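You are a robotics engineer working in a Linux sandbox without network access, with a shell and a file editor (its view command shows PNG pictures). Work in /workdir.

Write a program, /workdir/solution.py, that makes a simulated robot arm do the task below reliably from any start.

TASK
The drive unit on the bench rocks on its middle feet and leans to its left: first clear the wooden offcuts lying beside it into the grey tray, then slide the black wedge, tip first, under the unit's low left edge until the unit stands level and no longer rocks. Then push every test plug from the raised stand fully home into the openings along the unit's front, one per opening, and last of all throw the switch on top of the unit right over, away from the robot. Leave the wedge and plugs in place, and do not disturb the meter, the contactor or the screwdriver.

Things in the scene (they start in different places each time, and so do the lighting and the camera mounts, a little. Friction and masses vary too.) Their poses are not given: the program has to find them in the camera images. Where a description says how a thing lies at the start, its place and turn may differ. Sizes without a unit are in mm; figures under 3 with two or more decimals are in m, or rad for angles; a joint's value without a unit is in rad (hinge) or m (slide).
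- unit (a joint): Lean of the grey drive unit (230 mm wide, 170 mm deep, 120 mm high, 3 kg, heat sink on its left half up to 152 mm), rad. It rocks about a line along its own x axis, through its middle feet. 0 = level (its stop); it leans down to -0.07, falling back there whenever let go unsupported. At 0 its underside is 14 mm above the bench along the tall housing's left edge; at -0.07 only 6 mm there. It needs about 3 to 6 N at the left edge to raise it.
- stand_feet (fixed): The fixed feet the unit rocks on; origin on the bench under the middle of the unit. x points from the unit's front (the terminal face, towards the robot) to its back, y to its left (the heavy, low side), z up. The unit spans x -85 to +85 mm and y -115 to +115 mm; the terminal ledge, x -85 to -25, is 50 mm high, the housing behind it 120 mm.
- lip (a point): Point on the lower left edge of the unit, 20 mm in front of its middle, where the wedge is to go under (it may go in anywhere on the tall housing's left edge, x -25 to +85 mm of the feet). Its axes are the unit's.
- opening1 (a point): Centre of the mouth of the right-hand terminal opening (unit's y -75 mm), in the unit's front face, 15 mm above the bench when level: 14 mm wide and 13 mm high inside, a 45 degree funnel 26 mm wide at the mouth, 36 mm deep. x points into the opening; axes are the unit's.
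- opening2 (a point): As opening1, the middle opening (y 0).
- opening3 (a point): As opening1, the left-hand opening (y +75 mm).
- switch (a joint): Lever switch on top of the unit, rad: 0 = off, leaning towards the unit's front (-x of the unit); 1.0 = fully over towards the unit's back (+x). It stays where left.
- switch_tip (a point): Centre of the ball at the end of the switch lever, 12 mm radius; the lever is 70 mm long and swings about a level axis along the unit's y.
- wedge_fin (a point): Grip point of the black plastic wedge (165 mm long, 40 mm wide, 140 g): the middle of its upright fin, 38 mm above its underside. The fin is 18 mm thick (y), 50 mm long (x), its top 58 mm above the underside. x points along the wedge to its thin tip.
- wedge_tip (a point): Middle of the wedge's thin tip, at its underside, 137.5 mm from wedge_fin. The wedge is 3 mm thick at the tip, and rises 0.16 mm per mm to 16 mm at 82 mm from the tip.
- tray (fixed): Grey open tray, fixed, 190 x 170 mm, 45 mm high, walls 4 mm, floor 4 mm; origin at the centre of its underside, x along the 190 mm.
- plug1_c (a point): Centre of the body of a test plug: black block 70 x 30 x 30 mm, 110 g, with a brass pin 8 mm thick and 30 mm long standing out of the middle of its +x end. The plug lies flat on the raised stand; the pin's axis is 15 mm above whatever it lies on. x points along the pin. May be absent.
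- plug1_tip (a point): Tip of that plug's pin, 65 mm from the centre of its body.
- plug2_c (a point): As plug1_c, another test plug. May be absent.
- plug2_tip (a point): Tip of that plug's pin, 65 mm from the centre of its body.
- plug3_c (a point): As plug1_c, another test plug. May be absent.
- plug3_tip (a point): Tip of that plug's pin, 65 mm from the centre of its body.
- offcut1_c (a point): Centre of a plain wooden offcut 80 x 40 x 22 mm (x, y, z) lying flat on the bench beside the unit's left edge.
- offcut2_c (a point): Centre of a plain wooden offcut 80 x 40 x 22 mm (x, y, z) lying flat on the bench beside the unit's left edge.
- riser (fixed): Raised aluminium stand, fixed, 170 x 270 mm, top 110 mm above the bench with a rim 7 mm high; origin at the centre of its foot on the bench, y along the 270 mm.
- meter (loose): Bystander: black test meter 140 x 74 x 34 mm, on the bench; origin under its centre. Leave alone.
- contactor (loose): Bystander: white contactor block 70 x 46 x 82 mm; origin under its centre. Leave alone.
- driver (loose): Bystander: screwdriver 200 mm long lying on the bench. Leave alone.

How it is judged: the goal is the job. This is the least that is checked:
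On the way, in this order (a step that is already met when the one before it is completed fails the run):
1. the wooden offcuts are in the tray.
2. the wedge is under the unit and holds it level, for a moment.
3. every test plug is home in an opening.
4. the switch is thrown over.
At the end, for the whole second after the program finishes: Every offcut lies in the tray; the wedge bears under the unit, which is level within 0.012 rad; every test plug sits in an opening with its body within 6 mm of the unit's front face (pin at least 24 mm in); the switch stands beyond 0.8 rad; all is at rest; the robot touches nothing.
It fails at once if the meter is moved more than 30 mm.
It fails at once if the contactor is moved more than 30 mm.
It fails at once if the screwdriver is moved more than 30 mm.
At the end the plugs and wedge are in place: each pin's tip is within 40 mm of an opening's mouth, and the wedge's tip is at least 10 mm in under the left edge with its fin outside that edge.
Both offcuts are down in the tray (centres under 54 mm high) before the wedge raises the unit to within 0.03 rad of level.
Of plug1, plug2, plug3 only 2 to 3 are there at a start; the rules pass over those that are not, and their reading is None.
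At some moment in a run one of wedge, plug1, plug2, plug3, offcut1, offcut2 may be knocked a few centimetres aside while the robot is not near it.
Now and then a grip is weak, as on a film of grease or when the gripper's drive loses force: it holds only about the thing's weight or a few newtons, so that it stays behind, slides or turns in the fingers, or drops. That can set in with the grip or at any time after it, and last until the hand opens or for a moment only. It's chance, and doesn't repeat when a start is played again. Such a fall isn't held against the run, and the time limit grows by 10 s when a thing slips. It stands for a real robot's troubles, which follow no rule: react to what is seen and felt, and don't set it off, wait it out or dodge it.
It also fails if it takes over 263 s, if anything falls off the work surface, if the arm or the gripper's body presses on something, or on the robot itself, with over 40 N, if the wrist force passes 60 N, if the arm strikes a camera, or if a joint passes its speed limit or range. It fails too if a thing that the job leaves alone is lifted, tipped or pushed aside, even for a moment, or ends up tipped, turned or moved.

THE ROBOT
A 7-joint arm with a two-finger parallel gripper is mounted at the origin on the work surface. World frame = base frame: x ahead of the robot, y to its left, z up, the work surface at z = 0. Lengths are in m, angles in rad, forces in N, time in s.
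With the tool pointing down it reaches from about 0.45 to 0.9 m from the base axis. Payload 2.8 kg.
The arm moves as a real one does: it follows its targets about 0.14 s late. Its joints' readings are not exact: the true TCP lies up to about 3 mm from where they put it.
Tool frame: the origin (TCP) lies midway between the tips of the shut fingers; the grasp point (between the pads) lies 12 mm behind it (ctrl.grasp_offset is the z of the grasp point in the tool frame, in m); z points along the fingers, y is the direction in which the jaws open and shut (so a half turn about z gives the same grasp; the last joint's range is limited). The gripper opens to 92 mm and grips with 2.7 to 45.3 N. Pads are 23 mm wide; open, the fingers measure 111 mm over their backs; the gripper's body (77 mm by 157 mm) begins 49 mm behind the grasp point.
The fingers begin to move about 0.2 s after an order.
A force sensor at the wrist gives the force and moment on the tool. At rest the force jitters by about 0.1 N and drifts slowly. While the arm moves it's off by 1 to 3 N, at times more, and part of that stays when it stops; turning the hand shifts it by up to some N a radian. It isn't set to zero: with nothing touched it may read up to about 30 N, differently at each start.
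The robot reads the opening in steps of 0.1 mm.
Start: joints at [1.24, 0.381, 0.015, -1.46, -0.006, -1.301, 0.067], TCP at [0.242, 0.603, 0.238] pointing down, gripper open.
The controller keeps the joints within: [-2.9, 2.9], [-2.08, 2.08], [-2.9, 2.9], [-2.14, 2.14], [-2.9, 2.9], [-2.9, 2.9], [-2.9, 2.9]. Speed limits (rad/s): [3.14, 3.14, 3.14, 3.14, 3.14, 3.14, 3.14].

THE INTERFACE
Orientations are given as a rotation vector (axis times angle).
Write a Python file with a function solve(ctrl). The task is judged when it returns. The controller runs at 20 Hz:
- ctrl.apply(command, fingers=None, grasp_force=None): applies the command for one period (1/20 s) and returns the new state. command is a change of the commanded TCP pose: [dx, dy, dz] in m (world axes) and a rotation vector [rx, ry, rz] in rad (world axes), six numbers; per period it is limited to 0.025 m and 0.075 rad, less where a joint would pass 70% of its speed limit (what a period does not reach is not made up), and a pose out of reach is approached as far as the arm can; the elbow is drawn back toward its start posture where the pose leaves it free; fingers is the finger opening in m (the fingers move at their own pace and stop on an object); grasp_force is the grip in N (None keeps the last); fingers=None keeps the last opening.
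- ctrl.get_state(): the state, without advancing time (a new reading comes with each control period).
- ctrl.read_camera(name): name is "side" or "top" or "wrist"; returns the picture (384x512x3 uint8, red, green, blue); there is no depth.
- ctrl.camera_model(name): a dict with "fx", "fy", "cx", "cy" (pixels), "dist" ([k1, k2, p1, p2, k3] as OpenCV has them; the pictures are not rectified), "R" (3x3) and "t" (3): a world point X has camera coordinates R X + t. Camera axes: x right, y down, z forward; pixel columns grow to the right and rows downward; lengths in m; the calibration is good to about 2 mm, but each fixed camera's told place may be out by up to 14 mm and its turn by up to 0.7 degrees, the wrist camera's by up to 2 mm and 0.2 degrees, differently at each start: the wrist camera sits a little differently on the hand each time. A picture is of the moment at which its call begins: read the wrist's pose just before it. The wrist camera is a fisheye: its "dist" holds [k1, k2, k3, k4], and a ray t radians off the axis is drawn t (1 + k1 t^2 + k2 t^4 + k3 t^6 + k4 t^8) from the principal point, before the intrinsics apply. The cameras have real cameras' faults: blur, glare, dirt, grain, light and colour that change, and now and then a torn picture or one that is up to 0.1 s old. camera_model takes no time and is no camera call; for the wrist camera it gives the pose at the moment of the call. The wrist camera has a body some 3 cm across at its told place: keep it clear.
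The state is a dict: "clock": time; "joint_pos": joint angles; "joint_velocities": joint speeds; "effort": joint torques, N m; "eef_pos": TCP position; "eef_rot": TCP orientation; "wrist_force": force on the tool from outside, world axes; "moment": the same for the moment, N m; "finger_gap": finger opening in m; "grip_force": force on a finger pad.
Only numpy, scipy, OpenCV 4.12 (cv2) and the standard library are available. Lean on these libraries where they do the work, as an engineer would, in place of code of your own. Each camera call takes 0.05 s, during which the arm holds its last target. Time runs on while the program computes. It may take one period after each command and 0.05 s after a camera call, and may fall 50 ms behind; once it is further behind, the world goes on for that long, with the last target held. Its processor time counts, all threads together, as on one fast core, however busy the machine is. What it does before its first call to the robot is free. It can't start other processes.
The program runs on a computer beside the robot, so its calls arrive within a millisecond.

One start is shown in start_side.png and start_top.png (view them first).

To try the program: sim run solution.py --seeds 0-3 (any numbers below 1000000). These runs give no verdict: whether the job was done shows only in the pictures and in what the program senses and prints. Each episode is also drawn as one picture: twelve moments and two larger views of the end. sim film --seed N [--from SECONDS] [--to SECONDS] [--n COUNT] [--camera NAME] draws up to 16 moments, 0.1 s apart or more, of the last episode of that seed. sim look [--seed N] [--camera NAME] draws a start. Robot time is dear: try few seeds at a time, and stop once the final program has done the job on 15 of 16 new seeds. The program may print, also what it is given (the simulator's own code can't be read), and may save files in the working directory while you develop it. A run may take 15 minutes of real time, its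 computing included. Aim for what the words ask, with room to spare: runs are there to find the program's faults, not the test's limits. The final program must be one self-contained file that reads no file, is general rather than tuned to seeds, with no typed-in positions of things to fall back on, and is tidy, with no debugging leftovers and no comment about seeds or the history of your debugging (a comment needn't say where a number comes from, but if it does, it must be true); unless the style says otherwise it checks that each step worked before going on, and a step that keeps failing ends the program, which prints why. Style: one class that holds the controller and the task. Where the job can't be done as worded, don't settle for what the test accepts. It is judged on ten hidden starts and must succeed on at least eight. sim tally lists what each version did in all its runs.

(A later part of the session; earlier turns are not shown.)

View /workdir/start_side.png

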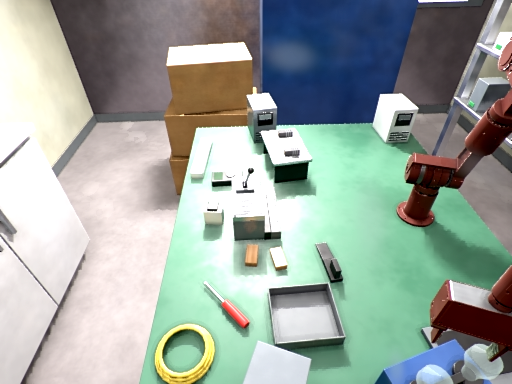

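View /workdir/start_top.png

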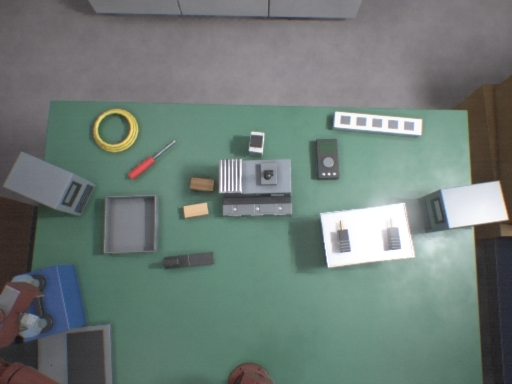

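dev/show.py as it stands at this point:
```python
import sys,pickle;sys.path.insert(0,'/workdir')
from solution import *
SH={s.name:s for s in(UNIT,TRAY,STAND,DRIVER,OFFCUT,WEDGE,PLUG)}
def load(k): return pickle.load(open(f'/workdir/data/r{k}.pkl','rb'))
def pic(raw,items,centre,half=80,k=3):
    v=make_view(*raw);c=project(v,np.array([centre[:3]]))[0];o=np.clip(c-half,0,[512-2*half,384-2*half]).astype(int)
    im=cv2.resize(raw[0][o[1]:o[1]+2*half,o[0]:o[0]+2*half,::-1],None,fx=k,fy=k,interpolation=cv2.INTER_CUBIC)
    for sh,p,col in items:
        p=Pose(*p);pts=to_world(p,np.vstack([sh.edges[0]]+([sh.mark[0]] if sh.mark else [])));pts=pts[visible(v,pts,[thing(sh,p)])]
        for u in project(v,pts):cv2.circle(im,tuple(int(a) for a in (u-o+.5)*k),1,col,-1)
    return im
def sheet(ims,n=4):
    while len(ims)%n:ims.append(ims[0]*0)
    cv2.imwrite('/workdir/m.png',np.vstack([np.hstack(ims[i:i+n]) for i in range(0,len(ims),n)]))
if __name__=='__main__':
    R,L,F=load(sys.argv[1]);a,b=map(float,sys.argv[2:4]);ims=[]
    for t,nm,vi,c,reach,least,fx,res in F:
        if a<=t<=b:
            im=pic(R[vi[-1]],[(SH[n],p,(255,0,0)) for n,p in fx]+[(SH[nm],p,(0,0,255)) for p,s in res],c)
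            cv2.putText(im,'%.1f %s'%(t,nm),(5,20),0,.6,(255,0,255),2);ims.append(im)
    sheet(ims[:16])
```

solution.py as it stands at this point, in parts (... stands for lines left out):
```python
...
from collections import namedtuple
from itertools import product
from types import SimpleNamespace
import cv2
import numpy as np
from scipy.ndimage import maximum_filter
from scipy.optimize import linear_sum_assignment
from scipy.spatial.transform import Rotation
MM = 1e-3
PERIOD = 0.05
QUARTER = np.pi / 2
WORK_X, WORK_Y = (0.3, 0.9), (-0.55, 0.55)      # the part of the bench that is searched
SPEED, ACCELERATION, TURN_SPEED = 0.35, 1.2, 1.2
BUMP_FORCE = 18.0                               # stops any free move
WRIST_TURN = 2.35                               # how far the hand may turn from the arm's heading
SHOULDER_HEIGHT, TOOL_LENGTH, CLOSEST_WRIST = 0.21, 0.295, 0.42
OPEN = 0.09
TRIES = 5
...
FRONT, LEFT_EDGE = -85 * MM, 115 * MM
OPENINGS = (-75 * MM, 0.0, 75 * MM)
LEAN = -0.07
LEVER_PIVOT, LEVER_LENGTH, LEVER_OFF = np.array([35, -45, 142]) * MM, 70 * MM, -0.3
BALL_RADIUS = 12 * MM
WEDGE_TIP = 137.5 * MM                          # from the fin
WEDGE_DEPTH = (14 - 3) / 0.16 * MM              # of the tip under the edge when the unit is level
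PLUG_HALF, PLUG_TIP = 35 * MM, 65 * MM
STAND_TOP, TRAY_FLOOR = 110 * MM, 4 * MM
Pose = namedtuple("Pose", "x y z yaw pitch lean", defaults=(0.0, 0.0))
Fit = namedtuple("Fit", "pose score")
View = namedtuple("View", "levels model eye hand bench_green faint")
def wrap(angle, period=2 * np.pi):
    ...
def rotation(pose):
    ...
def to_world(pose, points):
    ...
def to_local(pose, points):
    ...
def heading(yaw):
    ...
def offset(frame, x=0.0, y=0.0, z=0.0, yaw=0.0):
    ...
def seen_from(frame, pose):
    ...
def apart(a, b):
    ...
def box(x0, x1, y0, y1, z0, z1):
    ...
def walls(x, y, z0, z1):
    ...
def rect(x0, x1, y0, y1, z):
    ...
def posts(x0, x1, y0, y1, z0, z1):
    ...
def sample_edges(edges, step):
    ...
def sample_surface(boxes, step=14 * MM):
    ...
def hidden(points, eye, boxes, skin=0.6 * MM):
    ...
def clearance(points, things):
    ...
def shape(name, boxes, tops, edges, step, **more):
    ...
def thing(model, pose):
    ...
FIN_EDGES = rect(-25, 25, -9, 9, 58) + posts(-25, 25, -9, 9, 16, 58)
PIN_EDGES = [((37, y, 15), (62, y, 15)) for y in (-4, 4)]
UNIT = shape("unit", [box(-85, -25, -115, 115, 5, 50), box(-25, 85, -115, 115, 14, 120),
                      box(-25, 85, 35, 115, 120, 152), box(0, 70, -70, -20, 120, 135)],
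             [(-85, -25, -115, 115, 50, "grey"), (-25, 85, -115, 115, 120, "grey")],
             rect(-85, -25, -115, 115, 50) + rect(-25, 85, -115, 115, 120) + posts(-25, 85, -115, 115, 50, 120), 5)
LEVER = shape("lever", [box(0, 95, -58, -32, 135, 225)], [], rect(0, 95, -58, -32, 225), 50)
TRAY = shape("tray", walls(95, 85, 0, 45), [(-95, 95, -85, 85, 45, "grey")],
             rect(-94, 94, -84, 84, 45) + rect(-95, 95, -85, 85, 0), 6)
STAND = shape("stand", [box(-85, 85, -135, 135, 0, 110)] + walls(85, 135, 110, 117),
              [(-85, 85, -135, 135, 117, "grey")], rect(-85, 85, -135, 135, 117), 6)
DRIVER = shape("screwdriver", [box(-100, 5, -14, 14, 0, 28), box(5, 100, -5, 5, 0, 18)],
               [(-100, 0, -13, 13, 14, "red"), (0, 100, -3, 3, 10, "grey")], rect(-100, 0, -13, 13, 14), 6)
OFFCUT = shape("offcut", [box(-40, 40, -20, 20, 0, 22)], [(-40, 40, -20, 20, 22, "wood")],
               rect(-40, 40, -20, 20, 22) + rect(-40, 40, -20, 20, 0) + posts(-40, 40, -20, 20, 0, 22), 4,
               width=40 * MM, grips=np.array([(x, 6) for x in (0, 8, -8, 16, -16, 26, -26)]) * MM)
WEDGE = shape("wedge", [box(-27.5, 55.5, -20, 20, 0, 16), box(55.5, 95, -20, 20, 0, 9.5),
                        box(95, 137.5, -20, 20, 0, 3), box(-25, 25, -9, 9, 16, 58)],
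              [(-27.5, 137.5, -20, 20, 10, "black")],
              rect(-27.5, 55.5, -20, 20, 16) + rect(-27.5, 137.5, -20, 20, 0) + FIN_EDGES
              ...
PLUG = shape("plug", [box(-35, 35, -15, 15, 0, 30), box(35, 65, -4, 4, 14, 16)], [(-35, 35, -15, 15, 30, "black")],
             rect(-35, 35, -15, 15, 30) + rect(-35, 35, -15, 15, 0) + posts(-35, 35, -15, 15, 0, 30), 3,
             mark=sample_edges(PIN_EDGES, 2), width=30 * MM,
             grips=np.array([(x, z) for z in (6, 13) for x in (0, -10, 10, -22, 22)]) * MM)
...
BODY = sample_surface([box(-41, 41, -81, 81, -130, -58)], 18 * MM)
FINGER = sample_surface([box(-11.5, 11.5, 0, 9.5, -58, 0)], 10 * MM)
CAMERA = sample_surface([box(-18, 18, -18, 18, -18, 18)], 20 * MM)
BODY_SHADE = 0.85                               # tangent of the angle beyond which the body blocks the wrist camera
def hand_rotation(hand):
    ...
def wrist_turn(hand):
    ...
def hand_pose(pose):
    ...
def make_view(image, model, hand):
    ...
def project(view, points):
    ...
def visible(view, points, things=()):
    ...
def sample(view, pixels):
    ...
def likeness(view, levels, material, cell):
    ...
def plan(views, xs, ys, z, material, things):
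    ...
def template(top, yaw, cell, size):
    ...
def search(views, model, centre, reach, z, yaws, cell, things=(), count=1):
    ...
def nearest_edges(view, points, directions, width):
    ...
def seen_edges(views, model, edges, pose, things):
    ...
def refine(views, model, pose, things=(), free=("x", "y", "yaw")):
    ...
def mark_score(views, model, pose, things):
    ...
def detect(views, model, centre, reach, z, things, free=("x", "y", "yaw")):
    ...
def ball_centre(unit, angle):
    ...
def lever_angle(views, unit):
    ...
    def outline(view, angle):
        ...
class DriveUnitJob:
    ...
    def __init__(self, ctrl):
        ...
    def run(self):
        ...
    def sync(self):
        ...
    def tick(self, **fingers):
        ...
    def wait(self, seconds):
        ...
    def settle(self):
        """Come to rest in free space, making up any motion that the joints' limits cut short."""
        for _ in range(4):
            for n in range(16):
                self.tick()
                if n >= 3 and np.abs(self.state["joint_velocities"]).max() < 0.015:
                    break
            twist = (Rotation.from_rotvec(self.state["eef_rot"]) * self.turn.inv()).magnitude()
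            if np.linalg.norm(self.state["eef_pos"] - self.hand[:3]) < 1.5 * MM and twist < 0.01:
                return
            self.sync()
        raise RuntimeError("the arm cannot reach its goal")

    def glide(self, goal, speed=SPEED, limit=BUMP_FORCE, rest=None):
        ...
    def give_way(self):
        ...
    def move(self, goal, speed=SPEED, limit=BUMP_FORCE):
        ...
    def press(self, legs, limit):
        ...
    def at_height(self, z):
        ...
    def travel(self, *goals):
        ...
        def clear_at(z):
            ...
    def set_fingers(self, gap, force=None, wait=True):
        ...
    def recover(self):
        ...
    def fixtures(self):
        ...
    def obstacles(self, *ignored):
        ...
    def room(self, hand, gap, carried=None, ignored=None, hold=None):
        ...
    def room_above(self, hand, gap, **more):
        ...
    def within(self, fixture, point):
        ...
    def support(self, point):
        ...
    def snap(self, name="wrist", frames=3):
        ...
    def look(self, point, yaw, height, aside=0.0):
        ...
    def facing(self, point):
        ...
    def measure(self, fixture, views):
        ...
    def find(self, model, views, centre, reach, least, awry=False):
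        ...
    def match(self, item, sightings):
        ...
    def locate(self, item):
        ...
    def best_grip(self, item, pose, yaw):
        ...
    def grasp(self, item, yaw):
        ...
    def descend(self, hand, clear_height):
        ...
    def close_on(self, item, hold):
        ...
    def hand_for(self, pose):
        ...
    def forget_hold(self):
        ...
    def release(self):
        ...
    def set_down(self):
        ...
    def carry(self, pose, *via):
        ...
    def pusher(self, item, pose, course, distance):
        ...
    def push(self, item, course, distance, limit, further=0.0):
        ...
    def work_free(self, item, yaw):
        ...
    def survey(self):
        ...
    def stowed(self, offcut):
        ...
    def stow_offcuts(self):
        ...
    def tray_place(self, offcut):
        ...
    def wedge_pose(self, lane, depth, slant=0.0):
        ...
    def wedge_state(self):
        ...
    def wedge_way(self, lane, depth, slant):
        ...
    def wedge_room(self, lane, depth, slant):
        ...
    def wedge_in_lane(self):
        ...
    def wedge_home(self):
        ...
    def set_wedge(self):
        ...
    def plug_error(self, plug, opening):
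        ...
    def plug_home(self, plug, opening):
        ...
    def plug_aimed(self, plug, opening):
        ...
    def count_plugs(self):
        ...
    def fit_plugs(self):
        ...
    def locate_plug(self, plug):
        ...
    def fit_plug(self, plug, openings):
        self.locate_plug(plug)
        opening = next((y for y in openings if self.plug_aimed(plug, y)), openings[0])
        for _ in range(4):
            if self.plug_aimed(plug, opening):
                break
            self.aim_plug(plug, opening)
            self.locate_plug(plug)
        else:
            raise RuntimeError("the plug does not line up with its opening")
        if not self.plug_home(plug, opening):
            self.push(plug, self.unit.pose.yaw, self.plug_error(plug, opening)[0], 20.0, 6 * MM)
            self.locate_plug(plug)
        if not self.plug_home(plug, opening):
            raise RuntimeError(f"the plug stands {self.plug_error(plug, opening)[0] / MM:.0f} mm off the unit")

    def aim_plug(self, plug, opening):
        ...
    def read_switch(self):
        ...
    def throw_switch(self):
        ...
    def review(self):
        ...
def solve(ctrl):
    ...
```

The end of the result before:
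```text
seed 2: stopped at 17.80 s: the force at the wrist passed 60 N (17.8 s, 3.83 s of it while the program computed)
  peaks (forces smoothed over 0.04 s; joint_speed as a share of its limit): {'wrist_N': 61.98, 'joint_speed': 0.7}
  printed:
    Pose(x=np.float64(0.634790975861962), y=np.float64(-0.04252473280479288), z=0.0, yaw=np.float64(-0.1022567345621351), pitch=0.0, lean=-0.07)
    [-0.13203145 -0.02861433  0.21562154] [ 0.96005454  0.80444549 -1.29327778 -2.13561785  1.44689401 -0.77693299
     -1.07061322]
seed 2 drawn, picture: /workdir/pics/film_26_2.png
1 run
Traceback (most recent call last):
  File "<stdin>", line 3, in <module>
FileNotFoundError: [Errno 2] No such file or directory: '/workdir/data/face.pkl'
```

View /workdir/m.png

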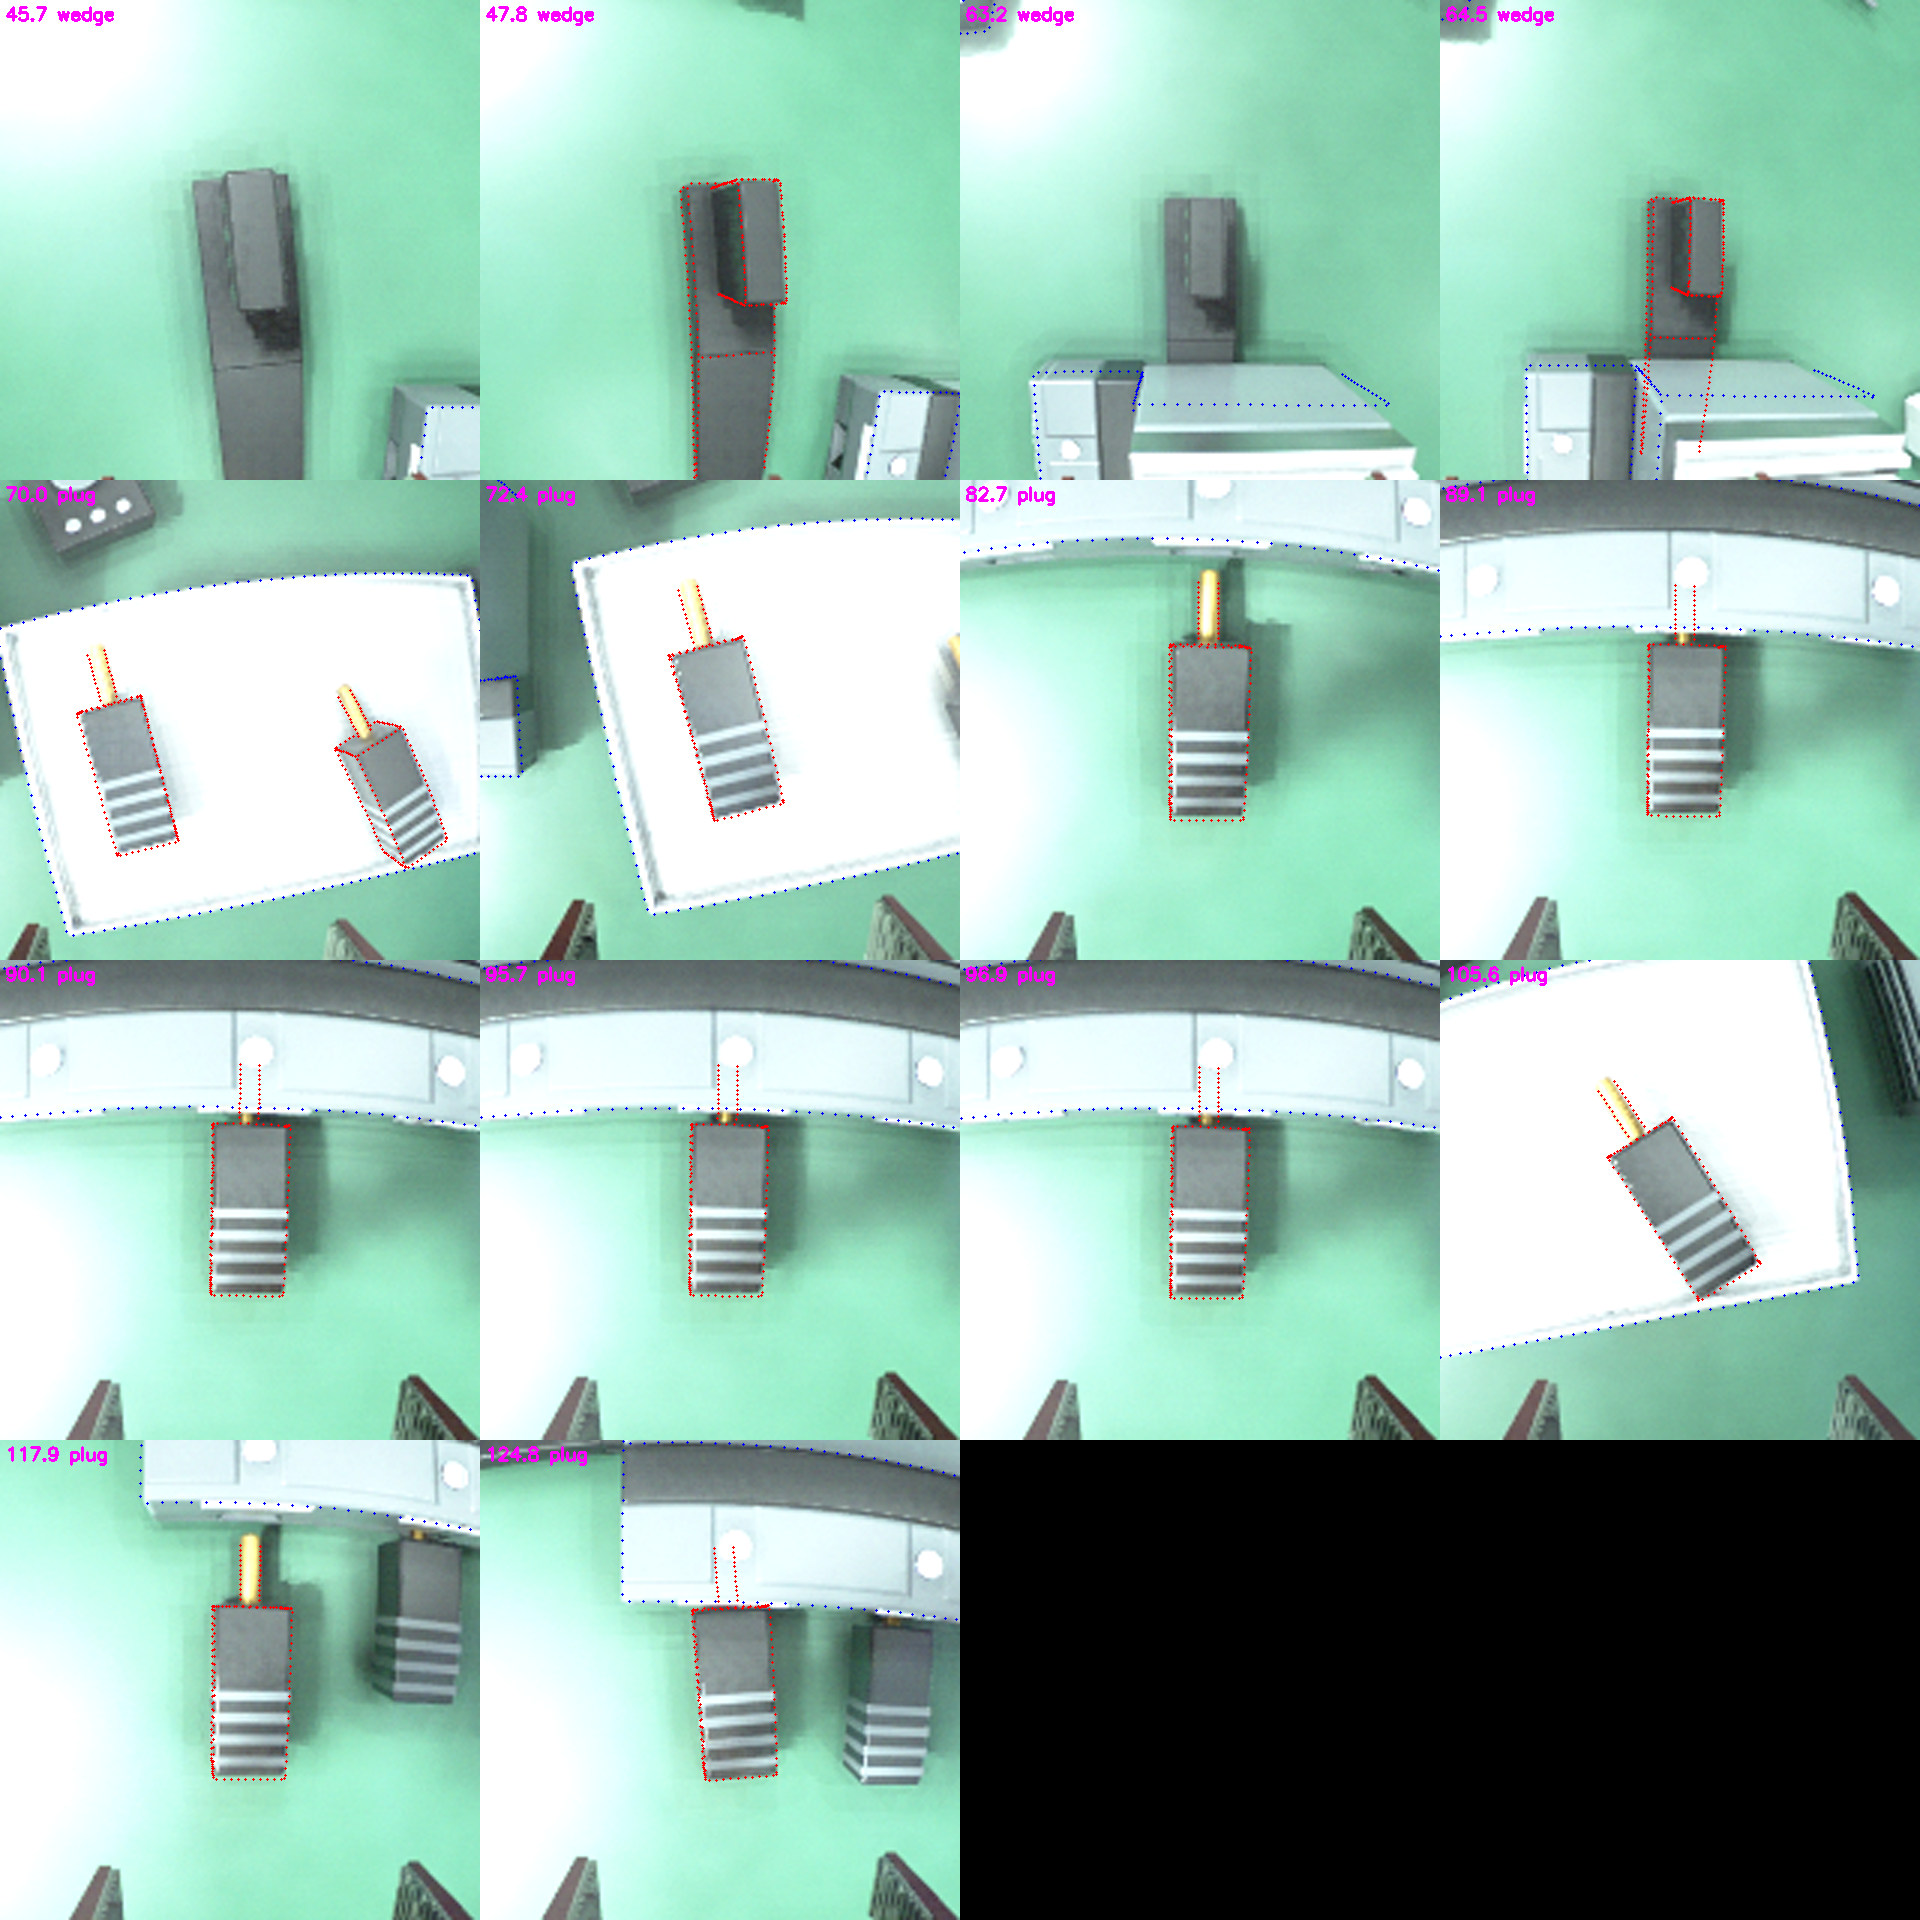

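```bash
cd /workdir; python3 - <<'E'
s=open('solution.py').read()
a=s.index('        for _ in range(4):\n            for n in range(16)');b=s.index('        raise RuntimeError("the arm cannot reach')
s=s[:a]+'''        for _ in range(3):
            for n in range(18):
                self.tick()
                twist = (Rotation.from_rotvec(self.state["eef_rot"]) * hand_rotation(self.hand).inv()).magnitude()
                there = np.linalg.norm(self.state["eef_pos"] - self.hand[:3]) < 2 * MM and twist < 0.012
                if there and n >= 4 and (n >= 8 or np.abs(self.state["joint_velocities"][3:]).max() < 0.02):
                    return
            self.sync()
'''+s[b:]
open('solution.py','w').write(s)
E
cat solution.py dev/tail.py > devrun.py; cat >> devrun.py <<'E'

def solve(ctrl):
    j=Dev(ctrl); j.survey(); j.count_plugs(); p=max(j.plugs,key=lambda p:p.pose.y)
    j.locate_plug(p); j.aim_plug(p,0.); j.locate_plug(p); U=j.unit.pose
    PLUG.grips=np.array([[-.02,.006]]); j.grasp(p,U.yaw)
    for y,z in ((0,.5),(0,2.2),(0,4),(3,.5),(-3,.5)):
        at=lambda gap:j.hand_for(offset(U,FRONT-PLUG_HALF-gap*MM,y*MM,z*MM))
        j.move(at(15),.03,30); j.wait(.3); f=j.state['wrist_force']
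        r=j.glide(at(-12),.012,15,f); j.wait(.1)
        l=LOG[-8]; print(y,z,r,'centre',P(seen_from(U,offset([*l[5:8],l[4]],*j.hold[:4]))),l[8:11]-f)
    j.release(); j.locate_plug(p)
    pickle.dump(([r[:3] for r in RAW],np.array(LOG),FINDS),open('data/rface.pkl','wb'))
E
sim run devrun.py --seeds 2
python3 - <<'E'
import sys;sys.path.insert(0,'/workdir/dev')
from show import *
R,L,F=load(21832);U=Pose(*F[-1][6][0][1]);print(U)
ims=[]
for r in R[-4:]:
    v=make_view(*r);c=project(v,ball_centre(U,.7)[None])[0];o=(c-60).astype(int)
    im=cv2.resize(r[0][o[1]:o[1]+120,o[0]:o[0]+120,::-1],None,fx=5,fy=5,interpolation=cv2.INTER_CUBIC)
    for u in project(v,np.array([ball_centre(U,a) for a in (0,.2,.4,.6,.8,1)]+[to_world(U,LEVER_PIVOT)])):cv2.circle(im,tuple(int(a) for a in (u-o+.5)*5),3,(0,0,255),-1)
    ims.append(im)
sheet(ims[:3],3)
E
```

View /workdir/m.png

```text
seed 2: ran (45.24 s, 5.19 s of it while the program computed)
  peaks (forces smoothed over 0.04 s; joint_speed as a share of its limit): {'wrist_N': 18.94, 'joint_speed': 0.37}
  printed:
      9.7 meas unit (634.8 -42.5 0 -0.102)
      9.7 meas tray (481.9 389.2 0 0.087)
      9.7 meas stand (500.5 -326.2 0 0.060)
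      9.7 find wedge 3 (434.7 226.8 0 4.965)2.00 0.8s 
      9.7 find offcut 3 (583.9 175.1 0 1.652)2.35 (683.5 154.5 0 1.530)2.32 0.3s 
     14.5 meas stand (499.8 -325.6 0 0.058)
     14.5 find plug 2 (496.9 -323.8 110 0.233)1.63 (479.5 -245.9 110 6.187)1.57 (486.8 -409.1 110 0.060)1.48 0.7s 
     16.4 find plug 1 (479.4 -245.4 110 6.183)1.81 0.3s 
     23.3 press 4.0 True peak 20.3 short [-0.6  0.3 -5.4]
     25.1 find plug 1 (479.1 -27.3 0 6.156)1.60 0.2s 
     25.1  plug err [ 0.0359 -0.0042 -0.0307] unit (634.5 -40.3 0 -0.097)
    0 0.5 False centre (-123.1 -0.3 0 0.000) [-10.92971001   1.25596954   8.04465422]
    0 2.2 False centre (-118.3 -0.2 2 0.000) [-10.88518473   0.85823078   7.41126364]
    0 4 False centre (-118.2 -0.4 4 0.000) [-12.23678802   1.28326839   8.34026028]
    3 0.5 False centre (-123.0 2.5 1 0.000) [-9.7319298   0.81457363 10.29468316]
    -3 0.5 False centre (-122.8 -2.8 0 0.000) [-10.21348128   5.27655668   8.09724924]
     43.6 find plug 1 (515.0 -31.5 0 6.173)1.59 0.2s 
     43.6  plug err [-0.0011 -0.0063 -0.0214] unit (633.9 -37.2 0 -0.089)
seed 2 drawn, picture: /workdir/pics/film_27_2.png
1 run
Pose(x=np.float64(0.5650802545221669), y=np.float64(-0.04215556140674774), z=0.0, yaw=np.float64(-0.11096008713443266), pitch=0.0, lean=0.0)
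```

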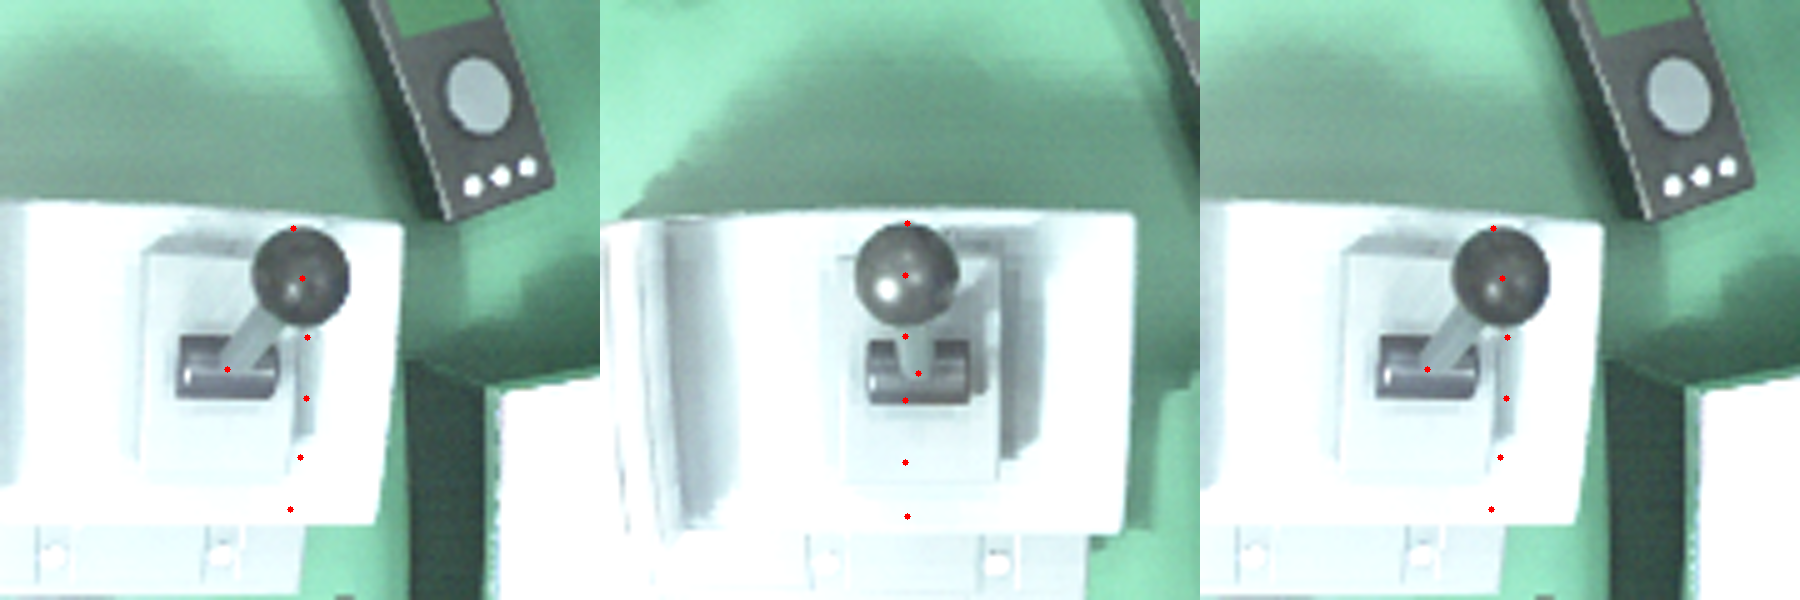

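```bash
cd /workdir; python3 - <<'E'
import sys;sys.path.insert(0,'/workdir/dev')
from show import *
ims=[]
for key,last in (('face',-1),(21832,-1)):
  R,L,F=load(key);U=Pose(*F[0][6][0][1])
  print(key,'lever',lever_angle([make_view(*R[3])],U))
  for f in [f for f in F if f[1]=='plug' and f[7] and f[7][0][0][2]<.05][-2:]:
    v=make_view(*R[f[2][-1]]);U=Pose(*f[6][0][1])
    for free in(('x','y','yaw'),('x','y','z','yaw'),('x','y','z','yaw','lean')):
        g=refine([v],UNIT,U,free=free);print(np.round(g.pose,4),g.score)
    ims.append(pic(R[f[2][-1]],[(UNIT,g.pose,(0,0,255))],to_world(U,[-.06,0,.05]),150,3))
sheet(ims,2)
E
```

View /workdir/m.png

```text
face lever -0.039999999999999994
[ 0.6345 -0.0403  0.     -0.0969  0.     -0.07  ] 0.5480459756445049
[ 0.636  -0.0419 -0.0046 -0.092   0.     -0.07  ] 0.7343158227913991
[ 0.6362 -0.0423 -0.0049 -0.1007  0.     -0.085 ] 0.7426556864435353
[ 0.6339 -0.0372  0.     -0.0892  0.     -0.07  ] 0.6168662613334095
[ 0.6356 -0.0413 -0.0041 -0.0925  0.     -0.07  ] 0.7329462404310141
[ 0.6358 -0.0415 -0.0044 -0.0986  0.     -0.0809] 0.7432804171452826
21832 lever 1.3877787807814457e-17
[ 0.5651 -0.0422  0.     -0.111   0.      0.    ] 0.7878095659498985
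[ 0.5658 -0.0423 -0.0017 -0.1128  0.      0.    ] 0.8361730723140332
[ 0.5656 -0.0417 -0.0013 -0.1094  0.      0.007 ] 0.8452846836298704
[ 0.5647 -0.0419  0.     -0.1123  0.      0.    ] 0.7679877826433696
[ 0.5651 -0.0419 -0.001  -0.1133  0.      0.    ] 0.7915812138270081
[ 5.647e-01 -4.040e-02  3.000e-04 -1.040e-01  0.000e+00  2.180e-02] 0.8165817147452538
```

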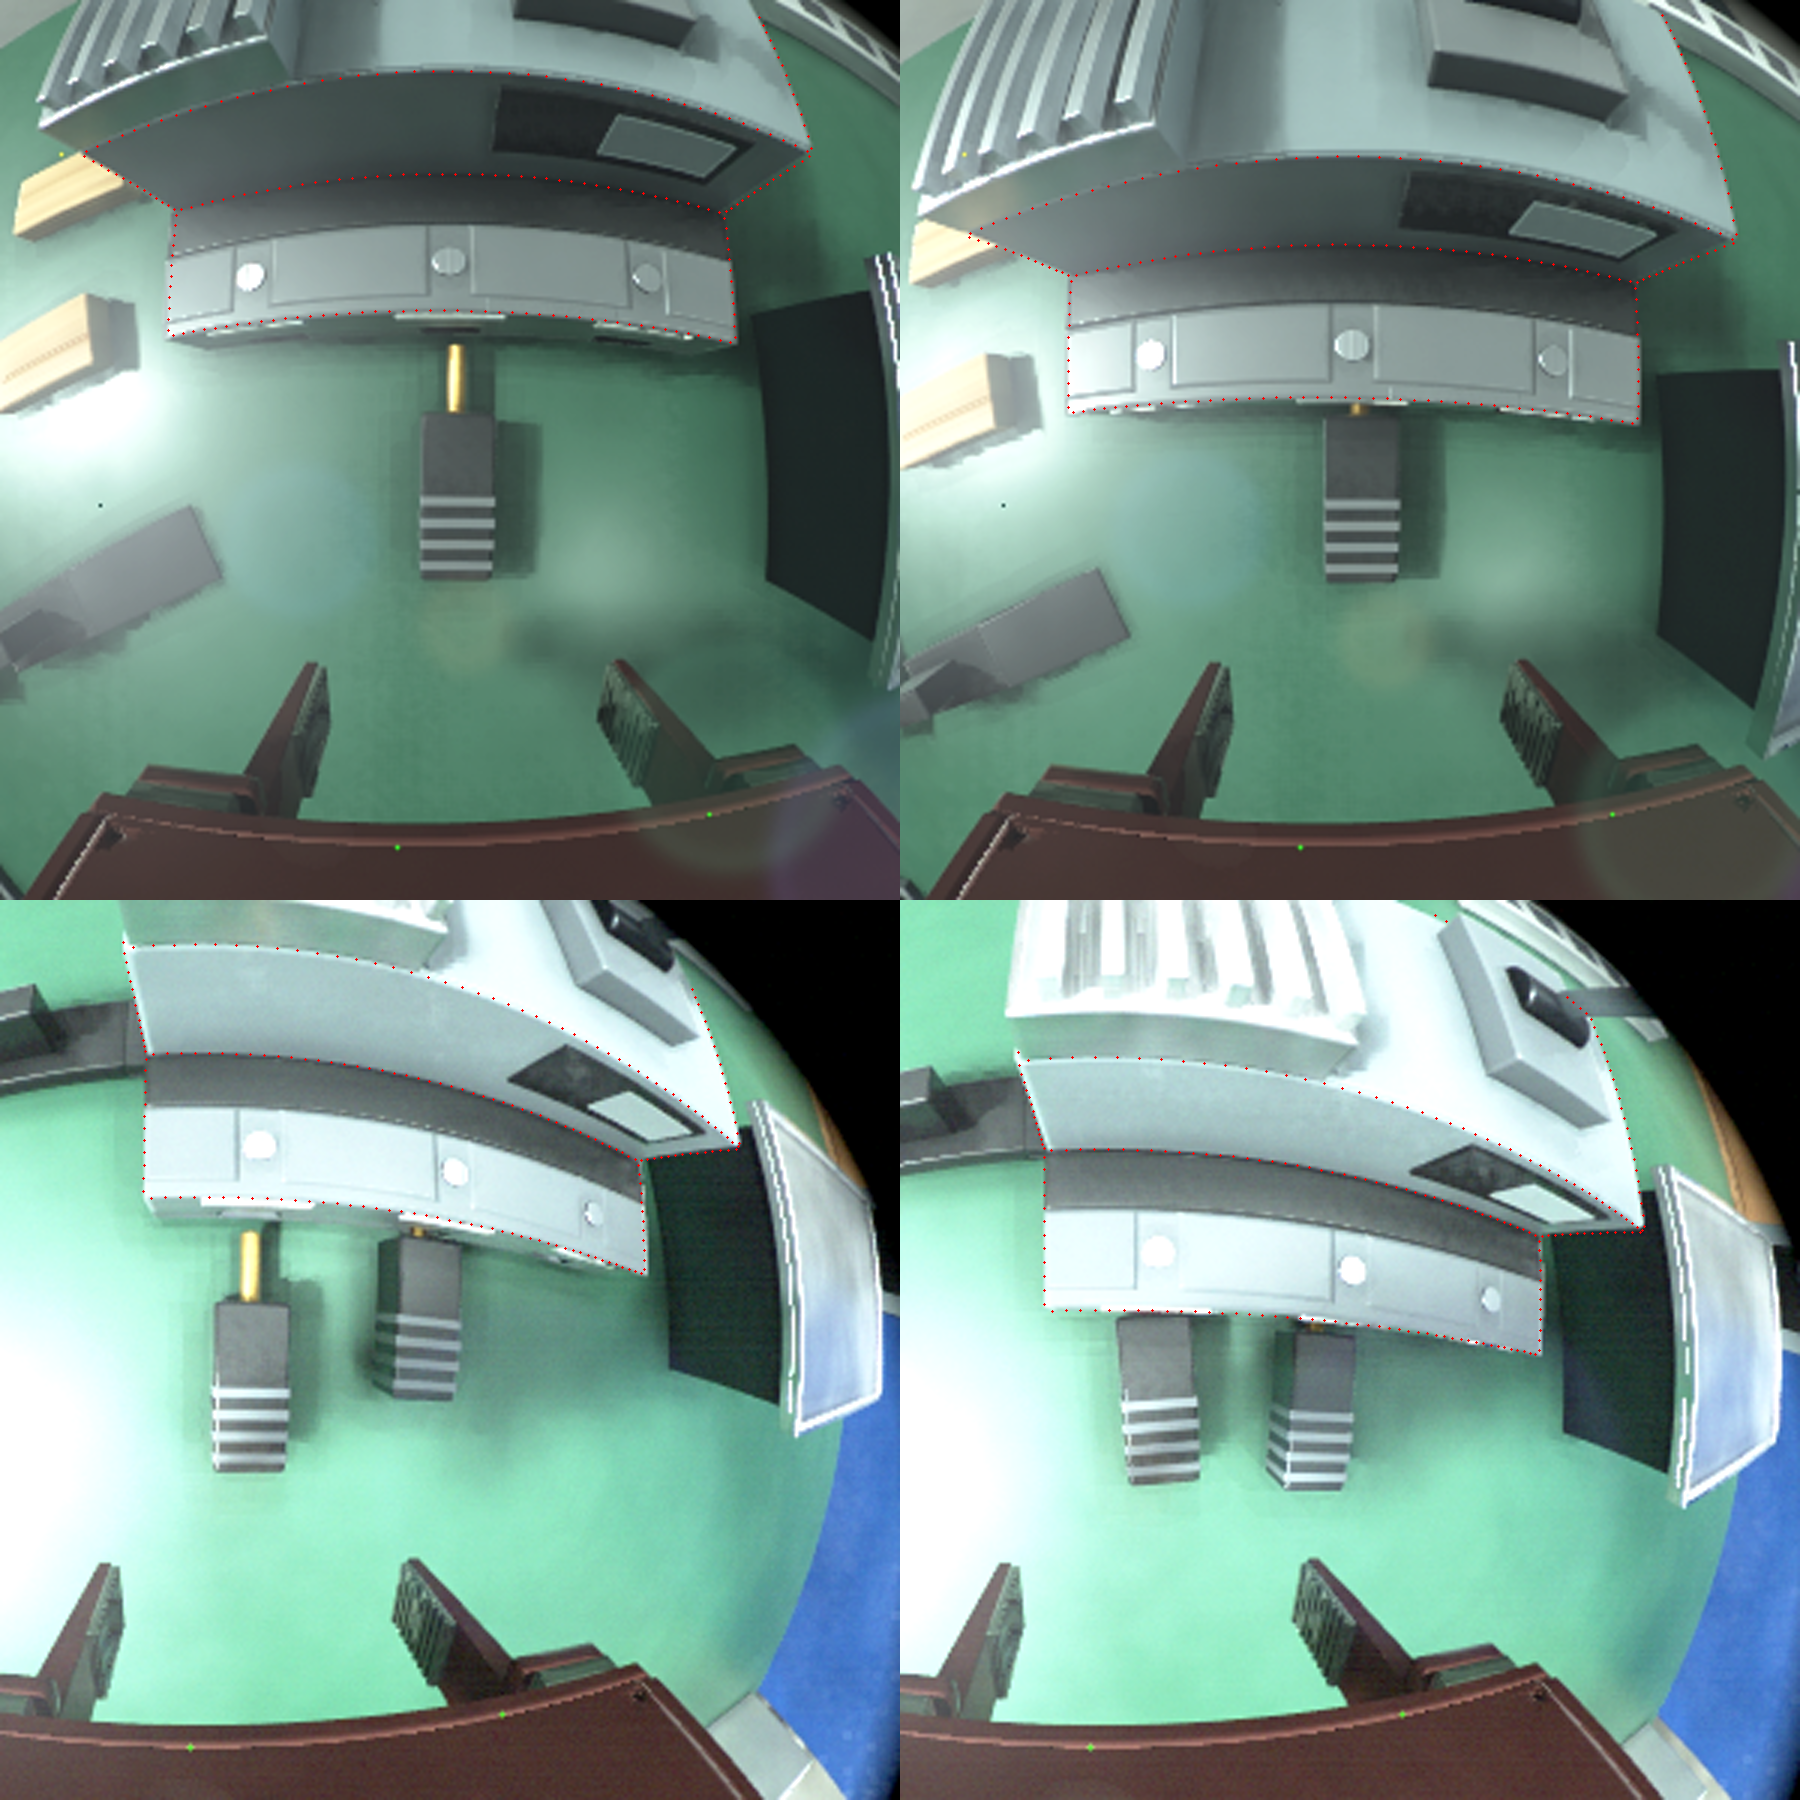

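```bash
cd /workdir; python3 - <<'E'
import sys,glob,os;sys.path.insert(0,'/workdir/dev')
from show import *
import solution as S
S.LEVER_OFF=-.6
out=[]
for f in sorted(glob.glob('data/s*.pkl'),key=os.path.getmtime):
    D,_=pickle.load(open(f,'rb'));T=[d for d in D if d[1]=='top']
    v=[make_view(np.median([d[4] for d in T],0),T[0][3],None)]
    g,=search(v,UNIT,(.6,0),.12,0,np.arange(-.3,.3,.05),.003);U=refine(v,UNIT,g.pose._replace(lean=-.07)).pose
    out.append(lever_angle(v,U)-.6)
print(np.round(out,2))
R,L,F=load(21832)
for f in F:
  if f[1]=='plug' and abs(f[0]-82.7)<.2:
    v=make_view(*R[f[2][-1]]);p=refine([v],PLUG,Pose(*f[7][0][0])._replace(z=-.0015)).pose
    xs=np.arange(-40,41,.5);pr=sample(v,project(v,to_world(p,np.array([[[x,y,30] for x in xs] for y in(-8,-4,0,4,8)])*MM))).mean((0,2));g=np.gradient(pr)
    print([(xs[i],round(float(g[i]),2)) for i in range(1,len(xs)-1) if abs(g[i])>.01 and abs(g[i])>=abs(g[i-1]) and abs(g[i])>abs(g[i+1])])
E
cat solution.py dev/tail.py > devrun.py; cat >> devrun.py <<'E'

def solve(ctrl):
    j=Dev(ctrl); j.survey(); U=j.unit.pose; j.read_switch()
    j.set_fingers(0); j.travel(offset(U,-.03,-.031,.204)); j.wait(.5); f=j.state['wrist_force']; n=len(LOG)
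    j.press([(offset(U,.035,-.031,.204),.03),(offset(U,.075,-.031,.188),.015)],20)
    for l in LOG[n::5]: print(P(seen_from(U,[*l[5:8],0])),(l[8:11]-f).round(1))
    j.move(j.hand-[.01,0,-.01,0],.05,40); j.move(j.at_height(.26)); j.set_fingers(OPEN); j.read_switch()
E
sim run devrun.py --seeds 3
```

```text
[-0.4  -0.38 -0.3  -0.4  -0.42 -0.36 -0.4  -0.3  -0.26 -0.46 -0.28 -0.44
 -0.26 -0.36 -0.42 -0.46 -0.4  -0.38 -0.24 -0.46]
[(np.float64(-33.5), -0.12), (np.float64(-29.5), 0.1), (np.float64(-25.5), -0.1), (np.float64(-20.5), 0.11), (np.float64(-16.5), -0.09), (np.float64(-11.5), 0.13), (np.float64(-7.0), -0.13), (np.float64(-2.0), 0.13), (np.float64(1.5), -0.12), (np.float64(34.5), -0.06), (np.float64(37.0), -0.04), (np.float64(39.5), 0.05)]
seed 3: ran (25.13 s, 3.93 s of it while the program computed)
  peaks (forces smoothed over 0.04 s; joint_speed as a share of its limit): {'wrist_N': 21.67, 'joint_speed': 0.37}
  printed:
      9.5 meas unit (560.2 -72.9 0 0.025)
      9.5 meas tray (407.9 368.2 0 0.047)
      9.5 meas stand (464.3 -397.6 0 -0.247)
      9.5 find wedge 3 (394.0 211.6 0 4.895)2.15 (497.3 305.2 0 1.597)1.32 0.7s 
      9.5 find offcut 3 (486.4 118.7 0 1.807)2.50 (578.2 133.2 0 1.705)2.34 0.2s 
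     13.8 switch -0.1
     20.1 press 20 True peak 22.8 short [28.3  9.4 -8.9]
    (-29.5 -31.3 204 -0.025) [-0.   0.1  0.1]
    (-25.5 -31.2 203 -0.025) [-0.2  0.1 -0.3]
    (-17.1 -31.3 204 -0.025) [-0.1 -0.  -0.2]
    (-9.7 -31.4 204 -0.025) [-1.9  0.4  0.9]
    (-1.9 -31.4 204 -0.025) [-1.3  0.2  0.5]
    (5.7 -31.4 204 -0.025) [-1.2  0.3  0.3]
    (13.2 -31.3 204 -0.025) [-0.9  0.5  0.5]
    (20.7 -31.4 204 -0.025) [-1.   0.2  0.4]
    (28.2 -31.4 204 -0.025) [-0.7  0.1  0.2]
    (34.7 -31.4 204 -0.025) [-0.9  0.4 -0.5]
    (38.5 -31.5 203 -0.025) [-0.9  0.4 -0.4]
    (42.0 -31.5 202 -0.025) [-0.9  0.3  0.5]
    (45.5 -31.5 200 -0.025) [-1.   0.   0.3]
    (46.5 -31.8 199 -0.025) [-9.6  1.5  5.5]
    (46.7 -36.9 197 -0.025) [-14.3   0.4   7.6]
    (46.7 -40.8 197 -0.025) [-14.5   0.8   7.6]
     23.7 switch 0.8200000000000002
seed 3 drawn, picture: /workdir/pics/film_28_3.png
1 run
```

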